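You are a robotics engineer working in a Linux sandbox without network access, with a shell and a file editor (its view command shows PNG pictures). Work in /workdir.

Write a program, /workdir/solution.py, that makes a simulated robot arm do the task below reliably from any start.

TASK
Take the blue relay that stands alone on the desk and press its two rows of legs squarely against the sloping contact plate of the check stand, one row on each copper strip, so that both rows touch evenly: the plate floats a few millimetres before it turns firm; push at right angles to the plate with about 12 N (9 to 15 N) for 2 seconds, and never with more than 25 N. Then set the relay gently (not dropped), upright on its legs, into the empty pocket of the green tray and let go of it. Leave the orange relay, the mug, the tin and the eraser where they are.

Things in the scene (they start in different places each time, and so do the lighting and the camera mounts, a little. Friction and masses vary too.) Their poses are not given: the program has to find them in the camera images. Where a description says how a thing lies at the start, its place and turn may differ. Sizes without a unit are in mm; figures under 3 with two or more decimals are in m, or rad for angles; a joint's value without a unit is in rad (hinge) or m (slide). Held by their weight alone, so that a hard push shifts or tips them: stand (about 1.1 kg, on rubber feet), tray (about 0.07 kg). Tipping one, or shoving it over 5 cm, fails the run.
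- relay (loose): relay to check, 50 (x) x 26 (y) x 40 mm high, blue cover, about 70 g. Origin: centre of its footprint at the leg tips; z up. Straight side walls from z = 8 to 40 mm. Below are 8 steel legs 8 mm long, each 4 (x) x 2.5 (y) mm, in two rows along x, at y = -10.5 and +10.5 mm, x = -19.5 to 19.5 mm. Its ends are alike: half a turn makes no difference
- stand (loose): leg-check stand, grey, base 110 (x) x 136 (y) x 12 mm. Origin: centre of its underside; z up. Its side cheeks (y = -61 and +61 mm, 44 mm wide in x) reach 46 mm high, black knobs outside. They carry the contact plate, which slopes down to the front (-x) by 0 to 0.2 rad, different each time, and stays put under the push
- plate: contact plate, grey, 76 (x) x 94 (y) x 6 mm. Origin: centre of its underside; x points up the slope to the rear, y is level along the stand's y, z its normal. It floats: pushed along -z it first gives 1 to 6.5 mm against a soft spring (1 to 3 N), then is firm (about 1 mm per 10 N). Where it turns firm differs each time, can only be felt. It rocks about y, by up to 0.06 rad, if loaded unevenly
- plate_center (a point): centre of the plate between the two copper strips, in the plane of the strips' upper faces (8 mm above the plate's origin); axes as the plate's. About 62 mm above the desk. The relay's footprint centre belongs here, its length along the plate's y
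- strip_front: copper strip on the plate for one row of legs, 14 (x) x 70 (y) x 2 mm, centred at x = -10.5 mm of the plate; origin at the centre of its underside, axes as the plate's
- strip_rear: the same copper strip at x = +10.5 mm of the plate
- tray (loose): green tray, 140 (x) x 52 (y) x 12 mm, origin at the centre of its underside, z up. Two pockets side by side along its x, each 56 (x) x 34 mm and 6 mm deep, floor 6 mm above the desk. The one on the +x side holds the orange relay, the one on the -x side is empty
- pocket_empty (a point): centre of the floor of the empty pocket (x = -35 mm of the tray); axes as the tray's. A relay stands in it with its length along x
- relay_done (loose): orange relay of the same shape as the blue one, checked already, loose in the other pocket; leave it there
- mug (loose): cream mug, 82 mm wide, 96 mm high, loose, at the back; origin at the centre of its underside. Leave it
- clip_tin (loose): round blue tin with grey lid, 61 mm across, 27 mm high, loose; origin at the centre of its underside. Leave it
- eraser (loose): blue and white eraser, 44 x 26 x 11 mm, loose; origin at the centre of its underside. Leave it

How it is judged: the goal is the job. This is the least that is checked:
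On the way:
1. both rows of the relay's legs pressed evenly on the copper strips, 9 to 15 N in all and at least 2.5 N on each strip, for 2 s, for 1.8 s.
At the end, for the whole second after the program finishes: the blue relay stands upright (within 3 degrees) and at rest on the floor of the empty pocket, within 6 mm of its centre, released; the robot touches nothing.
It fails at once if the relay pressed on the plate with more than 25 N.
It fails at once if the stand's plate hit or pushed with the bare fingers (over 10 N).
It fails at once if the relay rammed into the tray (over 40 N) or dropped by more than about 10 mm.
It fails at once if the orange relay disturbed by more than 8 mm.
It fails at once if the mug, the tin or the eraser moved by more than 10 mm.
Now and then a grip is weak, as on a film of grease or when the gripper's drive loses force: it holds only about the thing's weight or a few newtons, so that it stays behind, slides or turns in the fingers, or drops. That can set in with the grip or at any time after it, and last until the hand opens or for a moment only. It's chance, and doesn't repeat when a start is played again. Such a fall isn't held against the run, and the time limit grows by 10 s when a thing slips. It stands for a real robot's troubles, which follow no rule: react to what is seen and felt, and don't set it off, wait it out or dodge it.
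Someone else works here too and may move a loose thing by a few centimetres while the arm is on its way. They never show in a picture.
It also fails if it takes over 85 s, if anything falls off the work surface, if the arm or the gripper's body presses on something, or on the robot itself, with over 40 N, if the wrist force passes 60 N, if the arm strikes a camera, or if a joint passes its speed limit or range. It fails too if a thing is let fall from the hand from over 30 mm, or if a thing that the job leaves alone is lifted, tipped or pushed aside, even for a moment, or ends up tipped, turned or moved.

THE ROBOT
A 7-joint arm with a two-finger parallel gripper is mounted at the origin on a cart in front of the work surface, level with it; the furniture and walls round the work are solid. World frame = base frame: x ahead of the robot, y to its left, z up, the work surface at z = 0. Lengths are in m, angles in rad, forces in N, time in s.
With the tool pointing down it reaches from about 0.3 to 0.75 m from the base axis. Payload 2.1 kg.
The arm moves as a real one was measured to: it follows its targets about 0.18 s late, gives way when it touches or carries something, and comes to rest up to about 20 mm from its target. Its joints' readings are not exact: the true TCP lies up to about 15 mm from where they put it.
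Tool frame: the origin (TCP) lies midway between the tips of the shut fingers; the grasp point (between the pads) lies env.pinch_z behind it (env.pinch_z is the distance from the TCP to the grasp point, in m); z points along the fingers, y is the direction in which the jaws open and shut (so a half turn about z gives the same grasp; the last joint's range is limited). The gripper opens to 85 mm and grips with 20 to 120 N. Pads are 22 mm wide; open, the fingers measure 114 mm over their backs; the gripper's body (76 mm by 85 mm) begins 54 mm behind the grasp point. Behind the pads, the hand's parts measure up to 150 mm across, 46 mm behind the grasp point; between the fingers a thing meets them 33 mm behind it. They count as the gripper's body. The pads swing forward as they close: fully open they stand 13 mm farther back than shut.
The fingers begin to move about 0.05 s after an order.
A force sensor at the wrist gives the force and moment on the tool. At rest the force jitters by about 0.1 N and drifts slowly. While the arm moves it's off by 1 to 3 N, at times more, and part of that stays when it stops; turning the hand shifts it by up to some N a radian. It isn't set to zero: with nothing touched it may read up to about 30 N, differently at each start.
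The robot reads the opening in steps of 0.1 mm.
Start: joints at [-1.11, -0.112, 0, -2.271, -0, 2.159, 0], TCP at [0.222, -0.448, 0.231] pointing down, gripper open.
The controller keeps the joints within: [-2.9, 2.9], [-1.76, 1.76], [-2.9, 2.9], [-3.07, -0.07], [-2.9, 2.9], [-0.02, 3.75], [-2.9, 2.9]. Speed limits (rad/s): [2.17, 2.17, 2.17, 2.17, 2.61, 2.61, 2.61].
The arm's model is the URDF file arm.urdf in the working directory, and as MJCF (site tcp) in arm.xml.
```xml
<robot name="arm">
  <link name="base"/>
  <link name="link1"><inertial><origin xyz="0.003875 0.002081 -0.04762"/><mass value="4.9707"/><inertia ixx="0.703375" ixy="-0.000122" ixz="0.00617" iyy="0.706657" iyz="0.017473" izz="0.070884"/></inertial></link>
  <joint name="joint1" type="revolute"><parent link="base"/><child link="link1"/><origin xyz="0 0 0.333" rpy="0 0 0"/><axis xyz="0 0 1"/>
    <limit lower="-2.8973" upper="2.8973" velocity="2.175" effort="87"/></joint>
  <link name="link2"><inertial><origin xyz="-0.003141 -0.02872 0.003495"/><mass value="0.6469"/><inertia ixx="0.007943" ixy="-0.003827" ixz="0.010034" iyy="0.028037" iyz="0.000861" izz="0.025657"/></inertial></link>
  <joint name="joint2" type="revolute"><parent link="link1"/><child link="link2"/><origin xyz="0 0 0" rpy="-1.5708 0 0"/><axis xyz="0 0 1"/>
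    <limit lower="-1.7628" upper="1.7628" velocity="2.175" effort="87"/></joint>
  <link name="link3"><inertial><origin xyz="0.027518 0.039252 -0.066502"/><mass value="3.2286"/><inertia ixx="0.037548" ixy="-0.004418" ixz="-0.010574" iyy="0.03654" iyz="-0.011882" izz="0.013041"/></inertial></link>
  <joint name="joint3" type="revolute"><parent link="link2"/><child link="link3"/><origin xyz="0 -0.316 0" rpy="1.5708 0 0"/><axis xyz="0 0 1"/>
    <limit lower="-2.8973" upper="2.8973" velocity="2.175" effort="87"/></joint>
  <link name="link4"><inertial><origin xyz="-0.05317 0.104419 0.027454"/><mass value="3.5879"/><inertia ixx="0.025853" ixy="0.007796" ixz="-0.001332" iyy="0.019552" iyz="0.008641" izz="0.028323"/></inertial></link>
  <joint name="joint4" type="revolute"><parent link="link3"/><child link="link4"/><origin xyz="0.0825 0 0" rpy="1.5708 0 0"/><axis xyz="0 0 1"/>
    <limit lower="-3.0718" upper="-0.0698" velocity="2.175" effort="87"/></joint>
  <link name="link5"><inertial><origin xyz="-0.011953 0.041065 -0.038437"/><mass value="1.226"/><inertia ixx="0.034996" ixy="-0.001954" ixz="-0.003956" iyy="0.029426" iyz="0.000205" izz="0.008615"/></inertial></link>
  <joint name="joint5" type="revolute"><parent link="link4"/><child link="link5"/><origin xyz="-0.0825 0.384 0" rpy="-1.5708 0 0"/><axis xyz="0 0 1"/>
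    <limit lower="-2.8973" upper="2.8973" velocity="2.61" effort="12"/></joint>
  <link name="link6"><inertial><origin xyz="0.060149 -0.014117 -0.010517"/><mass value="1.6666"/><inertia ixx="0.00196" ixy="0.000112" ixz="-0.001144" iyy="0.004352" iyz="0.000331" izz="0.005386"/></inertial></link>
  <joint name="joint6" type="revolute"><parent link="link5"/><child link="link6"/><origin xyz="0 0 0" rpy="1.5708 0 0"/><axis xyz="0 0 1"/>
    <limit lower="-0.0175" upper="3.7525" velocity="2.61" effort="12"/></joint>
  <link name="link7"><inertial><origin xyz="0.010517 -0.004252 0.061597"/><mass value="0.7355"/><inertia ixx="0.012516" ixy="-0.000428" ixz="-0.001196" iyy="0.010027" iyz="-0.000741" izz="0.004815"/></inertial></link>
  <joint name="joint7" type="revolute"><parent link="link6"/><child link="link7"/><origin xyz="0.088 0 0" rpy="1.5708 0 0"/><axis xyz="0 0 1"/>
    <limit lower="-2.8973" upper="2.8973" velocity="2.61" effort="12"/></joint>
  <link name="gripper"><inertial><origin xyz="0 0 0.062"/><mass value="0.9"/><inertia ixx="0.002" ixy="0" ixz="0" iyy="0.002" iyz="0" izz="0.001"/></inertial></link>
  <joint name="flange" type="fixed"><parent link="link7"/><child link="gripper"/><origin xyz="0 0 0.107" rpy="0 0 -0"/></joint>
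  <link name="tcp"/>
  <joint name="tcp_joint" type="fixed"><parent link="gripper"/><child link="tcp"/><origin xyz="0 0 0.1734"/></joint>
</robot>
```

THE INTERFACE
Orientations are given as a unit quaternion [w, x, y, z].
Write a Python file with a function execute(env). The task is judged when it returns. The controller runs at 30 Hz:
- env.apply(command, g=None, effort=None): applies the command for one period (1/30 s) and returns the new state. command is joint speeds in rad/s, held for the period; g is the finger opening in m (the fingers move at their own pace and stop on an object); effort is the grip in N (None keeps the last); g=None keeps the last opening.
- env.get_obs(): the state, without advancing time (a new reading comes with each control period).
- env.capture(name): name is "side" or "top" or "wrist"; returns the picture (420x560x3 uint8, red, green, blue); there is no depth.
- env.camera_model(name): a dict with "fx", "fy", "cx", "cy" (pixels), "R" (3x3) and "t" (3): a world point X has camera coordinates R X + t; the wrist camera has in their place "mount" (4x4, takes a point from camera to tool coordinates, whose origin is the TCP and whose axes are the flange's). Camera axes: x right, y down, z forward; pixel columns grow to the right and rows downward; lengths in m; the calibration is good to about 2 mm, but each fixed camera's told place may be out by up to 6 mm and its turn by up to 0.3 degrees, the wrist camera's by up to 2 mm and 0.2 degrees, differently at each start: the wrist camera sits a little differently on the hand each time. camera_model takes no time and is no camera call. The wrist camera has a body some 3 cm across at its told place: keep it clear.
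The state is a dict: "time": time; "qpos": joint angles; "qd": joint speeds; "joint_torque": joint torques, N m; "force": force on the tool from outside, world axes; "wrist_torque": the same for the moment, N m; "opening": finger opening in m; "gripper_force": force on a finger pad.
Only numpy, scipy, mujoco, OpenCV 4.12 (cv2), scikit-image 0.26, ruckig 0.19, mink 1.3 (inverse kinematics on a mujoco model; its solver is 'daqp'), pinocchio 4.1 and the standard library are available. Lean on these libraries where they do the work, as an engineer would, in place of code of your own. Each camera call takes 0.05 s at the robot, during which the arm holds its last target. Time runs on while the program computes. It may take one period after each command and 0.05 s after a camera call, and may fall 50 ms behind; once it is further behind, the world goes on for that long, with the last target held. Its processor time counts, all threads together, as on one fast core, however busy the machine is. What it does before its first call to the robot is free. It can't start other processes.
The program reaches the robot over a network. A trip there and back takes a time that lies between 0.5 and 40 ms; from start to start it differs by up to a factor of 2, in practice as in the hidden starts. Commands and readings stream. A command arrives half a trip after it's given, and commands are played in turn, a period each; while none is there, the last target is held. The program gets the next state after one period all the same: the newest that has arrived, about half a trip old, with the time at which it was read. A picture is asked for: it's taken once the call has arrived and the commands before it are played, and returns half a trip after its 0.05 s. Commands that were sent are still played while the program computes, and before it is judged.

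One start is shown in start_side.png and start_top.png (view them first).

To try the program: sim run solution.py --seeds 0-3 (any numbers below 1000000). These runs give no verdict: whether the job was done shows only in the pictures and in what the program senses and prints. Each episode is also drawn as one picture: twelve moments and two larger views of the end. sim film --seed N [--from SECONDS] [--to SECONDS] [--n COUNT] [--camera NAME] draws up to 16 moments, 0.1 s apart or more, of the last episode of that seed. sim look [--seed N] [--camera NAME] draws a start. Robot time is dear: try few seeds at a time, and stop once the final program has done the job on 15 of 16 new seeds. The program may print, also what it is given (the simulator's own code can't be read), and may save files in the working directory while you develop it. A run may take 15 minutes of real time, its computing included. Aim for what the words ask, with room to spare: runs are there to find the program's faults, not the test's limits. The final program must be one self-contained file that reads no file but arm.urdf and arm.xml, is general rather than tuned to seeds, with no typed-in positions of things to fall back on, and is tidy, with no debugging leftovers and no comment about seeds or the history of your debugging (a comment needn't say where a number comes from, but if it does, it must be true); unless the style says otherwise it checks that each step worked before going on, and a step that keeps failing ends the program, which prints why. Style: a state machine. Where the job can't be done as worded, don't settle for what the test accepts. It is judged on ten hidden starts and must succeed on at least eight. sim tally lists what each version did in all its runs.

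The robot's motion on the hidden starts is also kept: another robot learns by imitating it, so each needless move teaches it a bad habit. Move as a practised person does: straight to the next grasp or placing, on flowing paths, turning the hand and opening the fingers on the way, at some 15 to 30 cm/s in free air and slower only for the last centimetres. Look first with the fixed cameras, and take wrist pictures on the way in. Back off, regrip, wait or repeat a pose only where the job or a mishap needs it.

```bash
cd /workdir; ls -la; cat arm.xml; sim --help; nproc
```

View /workdir/start_side.png

View /workdir/start_top.png

```text
total 572
drwxr-xr-x  3 agent agent   4096 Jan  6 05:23 .
drwxr-xr-x 23 root  root    4096 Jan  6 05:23 ..
-rw-r--r--  1 agent agent   3563 Jan  1  1970 arm.urdf
-rw-r--r--  1 agent agent   2535 Jan  1  1970 arm.xml
drwxr-xr-x  2 agent agent   4096 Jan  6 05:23 pics
-rw-r--r--  1 agent agent 321830 Jan  1  1970 start_side.png
-rw-r--r--  1 agent agent 237963 Jan  1  1970 start_top.png
<mujoco model="arm">
  <compiler angle="radian" eulerseq="XYZ"/>
  <worldbody>
    <body name="link1" pos="0 0 0.333" euler="0 0 0">
      <joint name="joint1" axis="0 0 1" range="-2.8973 2.8973" armature="0.0347"/>
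      <inertial pos="0.003875 0.002081 -0.04762" mass="4.9707" fullinertia="0.703375 0.706657 0.070884 -0.000122 0.00617 0.017473"/>
      <body name="link2" pos="0 0 0" euler="-1.5708 0 0">
        <joint name="joint2" axis="0 0 1" range="-1.7628 1.7628" armature="0.0878"/>
        <inertial pos="-0.003141 -0.02872 0.003495" mass="0.6469" fullinertia="0.007943 0.028037 0.025657 -0.003827 0.010034 0.000861"/>
        <body name="link3" pos="0 -0.316 0" euler="1.5708 0 0">
          <joint name="joint3" axis="0 0 1" range="-2.8973 2.8973" armature="0.0958"/>
          <inertial pos="0.027518 0.039252 -0.066502" mass="3.2286" fullinertia="0.037548 0.03654 0.013041 -0.004418 -0.010574 -0.011882"/>
          <body name="link4" pos="0.0825 0 0" euler="1.5708 0 0">
            <joint name="joint4" axis="0 0 1" range="-3.0718 -0.0698" armature="0.032"/>
            <inertial pos="-0.05317 0.104419 0.027454" mass="3.5879" fullinertia="0.025853 0.019552 0.028323 0.007796 -0.001332 0.008641"/>
            <body name="link5" pos="-0.0825 0.384 0" euler="-1.5708 0 0">
              <joint name="joint5" axis="0 0 1" range="-2.8973 2.8973" armature="0.0621"/>
              <inertial pos="-0.011953 0.041065 -0.038437" mass="1.226" fullinertia="0.034996 0.029426 0.008615 -0.001954 -0.003956 0.000205"/>
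              <body name="link6" pos="0 0 0" euler="1.5708 0 0">
                <joint name="joint6" axis="0 0 1" range="-0.0175 3.7525" armature="0.0664"/>
                <inertial pos="0.060149 -0.014117 -0.010517" mass="1.6666" fullinertia="0.00196 0.004352 0.005386 0.000112 -0.001144 0.000331"/>
                <body name="link7" pos="0.088 0 0" euler="1.5708 0 0">
                  <joint name="joint7" axis="0 0 1" range="-2.8973 2.8973" armature="0.021"/>
                  <inertial pos="0.010517 -0.004252 0.061597" mass="0.7355" fullinertia="0.012516 0.010027 0.004815 -0.000428 -0.001196 -0.000741"/>
                  <body name="gripper" pos="0 0 0.107" euler="0 0 -0">
                    <inertial pos="0 0 0.062" mass="0.9" diaginertia="0.002 0.002 0.001"/>
                    <site name="tcp" pos="0 0 0.1734"/>
                  </body>
                </body>
              </body>
            </body>
          </body>
        </body>
      </body>
    </body>
  </worldbody>
</mujoco>usage: sim [-h] {run,look,film,tally} ...

positional arguments:
  {run,look,film,tally}

options:
  -h, --help            show this help message and exit
4
```

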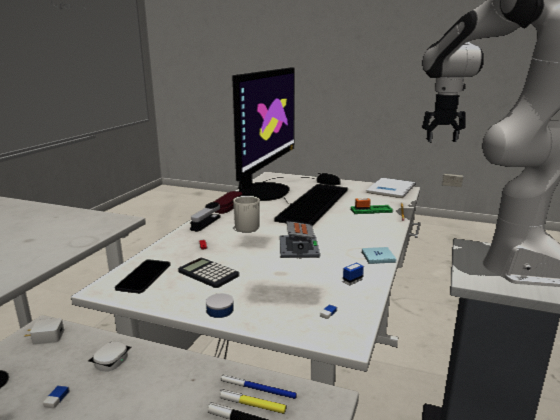

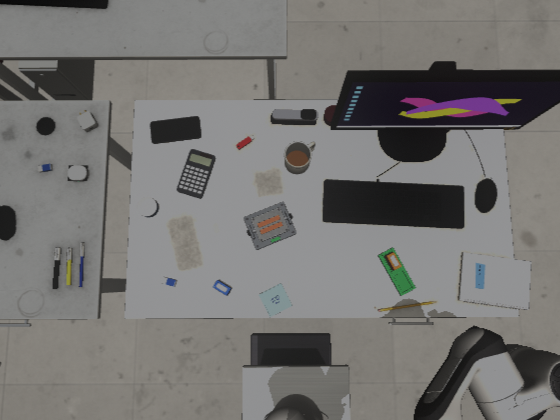

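```bash
cd /workdir; for c in run look film tally; do sim $c --help; done; ls pics; for s in 1 2 3; do sim look --seed $s; done; sim look --seed 1 --camera wrist; ls pics
```

```text
usage: sim run [-h] [--seeds SEEDS] [--film] program

positional arguments:
  program

options:
  -h, --help     show this help message and exit
  --seeds SEEDS
  --film
usage: sim look [-h] [--seed SEED] [--camera CAMERA]

options:
  -h, --help       show this help message and exit
  --seed SEED
  --camera CAMERA
usage: sim film [-h] [--seed SEED] [--from START] [--to STOP] [--n N]
                [--camera CAMERA]

options:
  -h, --help       show this help message and exit
  --seed SEED
  --from START
  --to STOP
  --n N
  --camera CAMERA
usage: sim tally [-h] [program]

positional arguments:
  program

options:
  -h, --help  show this help message and exit
picture: /workdir/pics/look_1.png
picture: /workdir/pics/look_2.png
picture: /workdir/pics/look_3.png
picture: /workdir/pics/look_4.png
look_1.png
look_2.png
look_3.png
look_4.png
```

View /workdir/pics/look_1.png

View /workdir/pics/look_2.png

View /workdir/pics/look_4.png

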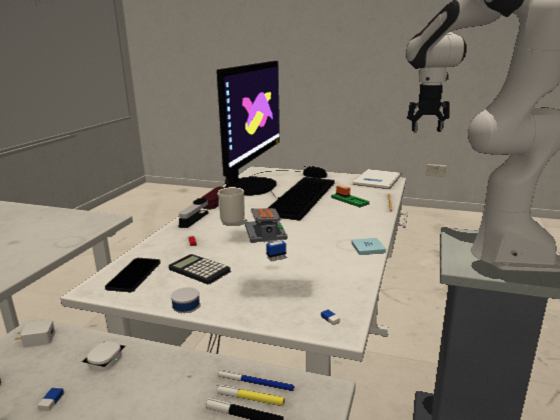

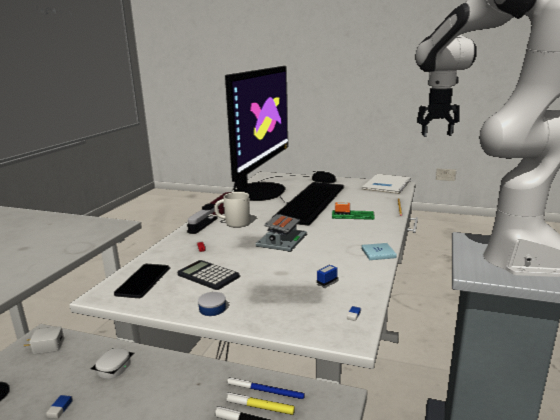

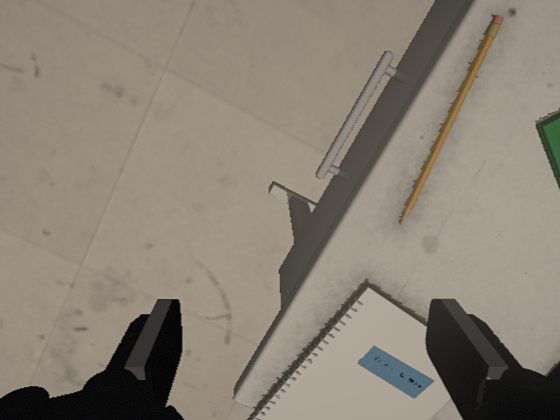

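```bash
cd /workdir; mkdir -p d; cat > probe0.py <<'E'
import numpy as np, pickle, time, os
def execute(env):
    o=env.get_obs()
    D={n:(env.capture(n),env.camera_model(n)) for n in ('top','side','wrist')}
    D['obs']=o
    print(env.pinch_z,o,[D[n][1] for n in ('top','side','wrist')], env.get_obs()['time'])
    k=len([f for f in os.listdir('d') if f.startswith('p0')])
    pickle.dump(D,open('d/p0_%d.pkl'%time.time_ns(),'wb'))
E
time sim run probe0.py --seeds 0-7 | cut -c1-400 | head -90; ls d
```

```text
seed 0: ran (1.46 s)
  peaks (forces smoothed over 0.04 s; joint_speed as a share of its limit): {'wrist_N': 0.08, 'joint_speed': 0.0}
  printed:
    0.0187 {'time': 0.0, 'qpos': array([-1.11000463e+00, -1.10977510e-01,  8.26330222e-06, -2.27324300e+00,
           -2.06620054e-07,  2.15926162e+00,  8.30604364e-06]), 'qd': array([-0.00267602, -0.00060379, -0.00214409,  0.00055604,  0.00151157,
            0.00405918,  0.00051333]), 'joint_torque': array([-1.79101897e-02, -2.64976172e+01, -1.13689904e-01,  2.27762573e+01,
            5.75895603e-01,  2.53766346e+00,  5.30584371e-02]), 'force': array([ 2.34502025,  4.45269379, -7.45478939]), 'wrist_torque': array([ 0.12886656, -0.01274429,  0.03097218]), 'gripper_force': 0.0, 'opening': 0.085386} [{'fx': 443.4825591879513, 'fy': 443.4825591879513, 'cx': 280.0133518019734, 'cy': 216.5753073072879, 'R': array([[ 0.00262846, -0.99999437,  0.00208519],
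           [-0.98924211, -0.00290518, -0.14625872],
           [ 0.14626395, -0.00167832, -0.98924418]]), 't': array([0.07043544, 0.60657904, 1.29363357])}, {'fx': 459.4312728386626, 'fy': 459.4312728386626, 'cx': 289.2080094911939, 'cy': 217.58309612538775, 'R': array([[-0.95148206, -0.30739298, -0.01383633],
           [-0.09419332,  0.33377735, -0.93793406],
           [ 0.2929326 , -0.89112414, -0.34653753]]), 't': array([0.57007204, 0.10223171, 1.22584276])}, {'fx': 430.1991564444996, 'fy': 430.1991564444996, 'cx': 271.1470500721155, 'cy': 211.45225496790664, 'mount': array([[ 1.07169892e-03,  9.46264541e-01,  3.23391821e-01,
            -8.45251983e-02],
           [-9.99999005e-01,  1.31090414e-03, -5.21856908e-04,
             1.34965670e-02],
           [-9.17750365e-04, -3.23390940e-01,  9.46265004e-01,
            -1.41572522e-01],
           [ 0.00000000e+00,  0.00000000e+00,  0.00000000e+00,
             1.00000000e+00]])}] 0.1583
seed 1: ran (1.46 s)
  peaks (forces smoothed over 0.04 s; joint_speed as a share of its limit): {'wrist_N': 0.08, 'joint_speed': 0.0}
  printed:
    0.0187 {'time': 0.0, 'qpos': array([-1.10999935e+00, -1.10972666e-01,  8.92462907e-07, -2.27324826e+00,
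            1.28641606e-06,  2.15927560e+00, -2.14076450e-06]), 'qd': array([-0.00227556,  0.00041324,  0.00308071,  0.00292515,  0.00185533,
            0.00198047,  0.00129791]), 'joint_torque': array([-1.53697279e-02, -2.64787137e+01, -1.04602327e-01,  2.27987598e+01,
            5.92734555e-01,  2.54492371e+00,  5.27624600e-02]), 'force': array([ 0.64804077, -4.28369443, -1.92336543]), 'wrist_torque': array([ 0.01118903, -0.00569279, -0.00071204]), 'gripper_force': 0.0, 'opening': 0.085386} [{'fx': 443.4825591879513, 'fy': 443.4825591879513, 'cx': 280.0133518019734, 'cy': 216.5753073072879, 'R': array([[-0.01917973, -0.99980683,  0.00429388],
           [-0.99235853,  0.01851292, -0.12199109],
           [ 0.12188803, -0.00660083, -0.99252191]]), 't': array([0.06568146, 0.57248971, 1.30400115])}, {'fx': 459.4312728386626, 'fy': 459.4312728386626, 'cx': 289.2080094911939, 'cy': 217.58309612538775, 'R': array([[-0.95668611, -0.29102573, -0.00746412],
           [-0.0998978 ,  0.35225962, -0.93055553],
           [ 0.27344491, -0.8895039 , -0.36607472]]), 't': array([0.56596575, 0.09822394, 1.24605742])}, {'fx': 430.1991564444996, 'fy': 430.1991564444996, 'cx': 271.1470500721155, 'cy': 211.45225496790664, 'mount': array([[ 1.07169892e-03,  9.46264541e-01,  3.23391821e-01,
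            -8.45255272e-02],
           [-9.99999005e-01,  1.31090414e-03, -5.21856908e-04,
             1.34984897e-02],
           [-9.17750365e-04, -3.23390940e-01,  9.46265004e-01,
            -1.41574159e-01],
           [ 0.00000000e+00,  0.00000000e+00,  0.00000000e+00,
             1.00000000e+00]])}] 0.1583
seed 2: ran (1.46 s)
  peaks (forces smoothed over 0.04 s; joint_speed as a share of its limit): {'wrist_N': 0.08, 'joint_speed': 0.0}
  printed:
    0.0187 {'time': 0.0, 'qpos': array([-1.10999223e+00, -1.10972485e-01,  4.29176270e-06, -2.27324350e+00,
           -4.46387822e-06,  2.15927984e+00,  1.38158067e-06]), 'qd': array([ 0.00176965,  0.00150589,  0.00176508, -0.00144045,  0.00151726,
            0.00058314,  0.00045138]), 'joint_torque': array([-1.82512152e-02, -2.64960649e+01, -1.32855026e-01,  2.27760512e+01,
            5.81074404e-01,  2.53894641e+00,  3.26113685e-02]), 'force': array([-0.17581777, -1.60044424, -6.40782755]), 'wrist_torque': array([ 0.0519331 , -0.08730322,  0.01900714]), 'gripper_force': 0.0, 'opening': 0.085386} [{'fx': 443.4825591879513, 'fy': 443.4825591879513, 'cx': 280.0133518019734, 'cy': 216.5753073072879, 'R': array([[-0.02918087, -0.99954958, -0.00700758],
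           [-0.98939323,  0.02988097, -0.14215542],
           [ 0.14230079,  0.00278503, -0.98981954]]), 't': array([0.0774634 , 0.58879527, 1.32188946])}, {'fx': 459.4312728386626, 'fy': 459.4312728386626, 'cx': 289.2080094911939, 'cy': 217.58309612538775, 'R': array([[-0.95042503, -0.31001031, -0.02420486],
           [-0.08974802,  0.34800903, -0.93318541],
           [ 0.2977206 , -0.88475043, -0.3585793 ]]), 't': array([0.60053879, 0.10043199, 1.22317948])}, {'fx': 430.1991564444996, 'fy': 430.1991564444996, 'cx': 271.1470500721155, 'cy': 211.45225496790664, 'mount': array([[ 1.07169892e-03,  9.46264541e-01,  3.23391821e-01,
            -8.45229113e-02],
           [-9.99999005e-01,  1.31090414e-03, -5.21856908e-04,
             1.35028676e-02],
           [-9.17750365e-04, -3.23390940e-01,  9.46265004e-01,
            -1.41575244e-01],
           [ 0.00000000e+00,  0.00000000e+00,  0.00000000e+00,
             1.00000000e+00]])}] 0.1583
seed 3: ran (1.46 s)
  peaks (forces smoothed over 0.04 s; joint_speed as a share of its limit): {'wrist_N': 0.08, 'joint_speed': 0.0}
  printed:
    0.0187 {'time': 0.0, 'qpos': array([-1.10999736e+00, -1.10973436e-01, -9.87176960e-07, -2.27324410e+00,
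            8.39988727e-06,  2.15927281e+00,  3.04819039e-06]), 'qd': array([ 3.40171200e-04,  2.04637066e-03, -4.16511066e-04, -8.02827568e-04,
            1.90494499e-04, -1.76451589e-03,  9.42532201e-05]), 'joint_torque': array([ 9.40712698e-04, -2.64879925e+01, -1.22985743e-01,  2.27587875e+01,
            5.80582949e-01,  2.54991845e+00,  5.67076906e-02]), 'force': array([2.11349603, 0.02134587, 0.25566584]), 'wrist_torque': array([-0.00408079, -0.03131735,  0.01111187]), 'gripper_force': 0.0, 'opening': 0.085386} [{'fx': 443.4825591879513, 'fy': 443.4825591879513, 'cx': 280.0133518019734, 'cy': 216.5753073072879, 'R': array([[-0.01241578, -0.99991368, -0.00429983],
           [-0.99154016,  0.01286723, -0.12916093],
           [ 0.12920511,  0.00265982, -0.99161432]]), 't': array([0.06680345, 0.58697548, 1.3225814 ])}, {'fx': 459.4312728386626, 'fy': 459.4312728386626, 'cx': 289.2080094911939, 'cy': 217.58309612538775, 'R': array([[-0.94138831, -0.33628256,  0.02649708],
           [-0.14545404,  0.3337983 , -0.93135483],
           [ 0.30435371, -0.88062065, -0.36314747]]), 't': array([0.58083309, 0.1233609 , 1.22280511])}, {'fx': 430.1991564444996, 'fy': 430.1991564444996, 'cx': 271.1470500721155, 'cy': 211.45225496790664, 'mount': array([[ 1.07169892e-03,  9.46264541e-01,  3.23391821e-01,
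            -8.45249274e-02],
           [-9.99999005e-01,  1.31090414e-03, -5.21856908e-04,
             1.34985147e-02],
           [-9.17750365e-04, -3.23390940e-01,  9.46265004e-01,
            -1.41573703e-01],
           [ 0.00000000e+00,  0.00000000e+00,  0.00000000e+00,
             1.00000000e+00]])}] 0.1583
seed 4: ran (1.46 s)
  peaks (forces smoothed over 0.04 s; joint_speed as a share of its limit): {'wrist_N': 0.08, 'joint_speed': 0.0}
  printed:
    0.0187 {'time': 0.0, 'qpos': array([-1.10999810e+00, -1.10972443e-01,  2.79928032e-06, -2.27323986e+00,
            2.38893013e-06,  2.15927245e+00, -8.42123883e-06]), 'qd': array([-7.29265774e-04, -6.85724344e-04, -1.13331582e-03,  1.20190319e-03,
            1.24080904e-03, -6.46814596e-04,  8.71527668e-05]), 'joint_torque': array([-1.14673843e-02, -2.65113636e+01, -1.29893677e-01,  2.27795178e+01,
            5.71983536e-01,  2.56383242e+00,  2.80320104e-02]), 'force': array([-5.29386099, -0.46991646, -1.58570827]), 'wrist_torque': array([-0.0140112 ,  0.1365568 ,  0.04613159]), 'gripper_force': 0.0, 'opening': 0.085386} [{'fx': 443.4825591879513, 'fy': 443.4825591879513, 'cx': 280.0133518019734, 'cy': 216.5753073072879, 'R': array([[-0.03267879, -0.9994573 ,  0.00414703],
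           [-0.98843262,  0.03170294, -0.14831007],
           [ 0.14809811, -0.00894565, -0.98893222]]), 't': array([0.06969332, 0.60764948, 1.28479235])}, {'fx': 459.4312728386626, 'fy': 459.4312728386626, 'cx': 289.2080094911939, 'cy': 217.58309612538775, 'R': array([[-0.94434141, -0.32801721,  0.02498011],
           [-0.13756174,  0.32477102, -0.9357353 ],
           [ 0.29882446, -0.8870899 , -0.35181734]]), 't': array([0.58130916, 0.14165837, 1.23446419])}, {'fx': 430.1991564444996, 'fy': 430.1991564444996, 'cx': 271.1470500721155, 'cy': 211.45225496790664, 'mount': array([[ 1.07169892e-03,  9.46264541e-01,  3.23391821e-01,
            -8.45263253e-02],
           [-9.99999005e-01,  1.31090414e-03, -5.21856908e-04,
             1.34978067e-02],
           [-9.17750365e-04, -3.23390940e-01,  9.46265004e-01,
            -1.41574300e-01],
           [ 0.00000000e+00,  0.00000000e+00,  0.00000000e+00,
             1.00000000e+00]])}] 0.1583
p0_1799213078751774591.pkl
p0_1799213078780468989.pkl
p0_1799213078875337063.pkl
p0_1799213079318923887.pkl
p0_1799213084374796445.pkl
p0_1799213084451598001.pkl
p0_1799213084487489019.pkl
p0_1799213085120996581.pkl

real	0m10.976s
user	0m0.023s
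sys	0m0.015s
```

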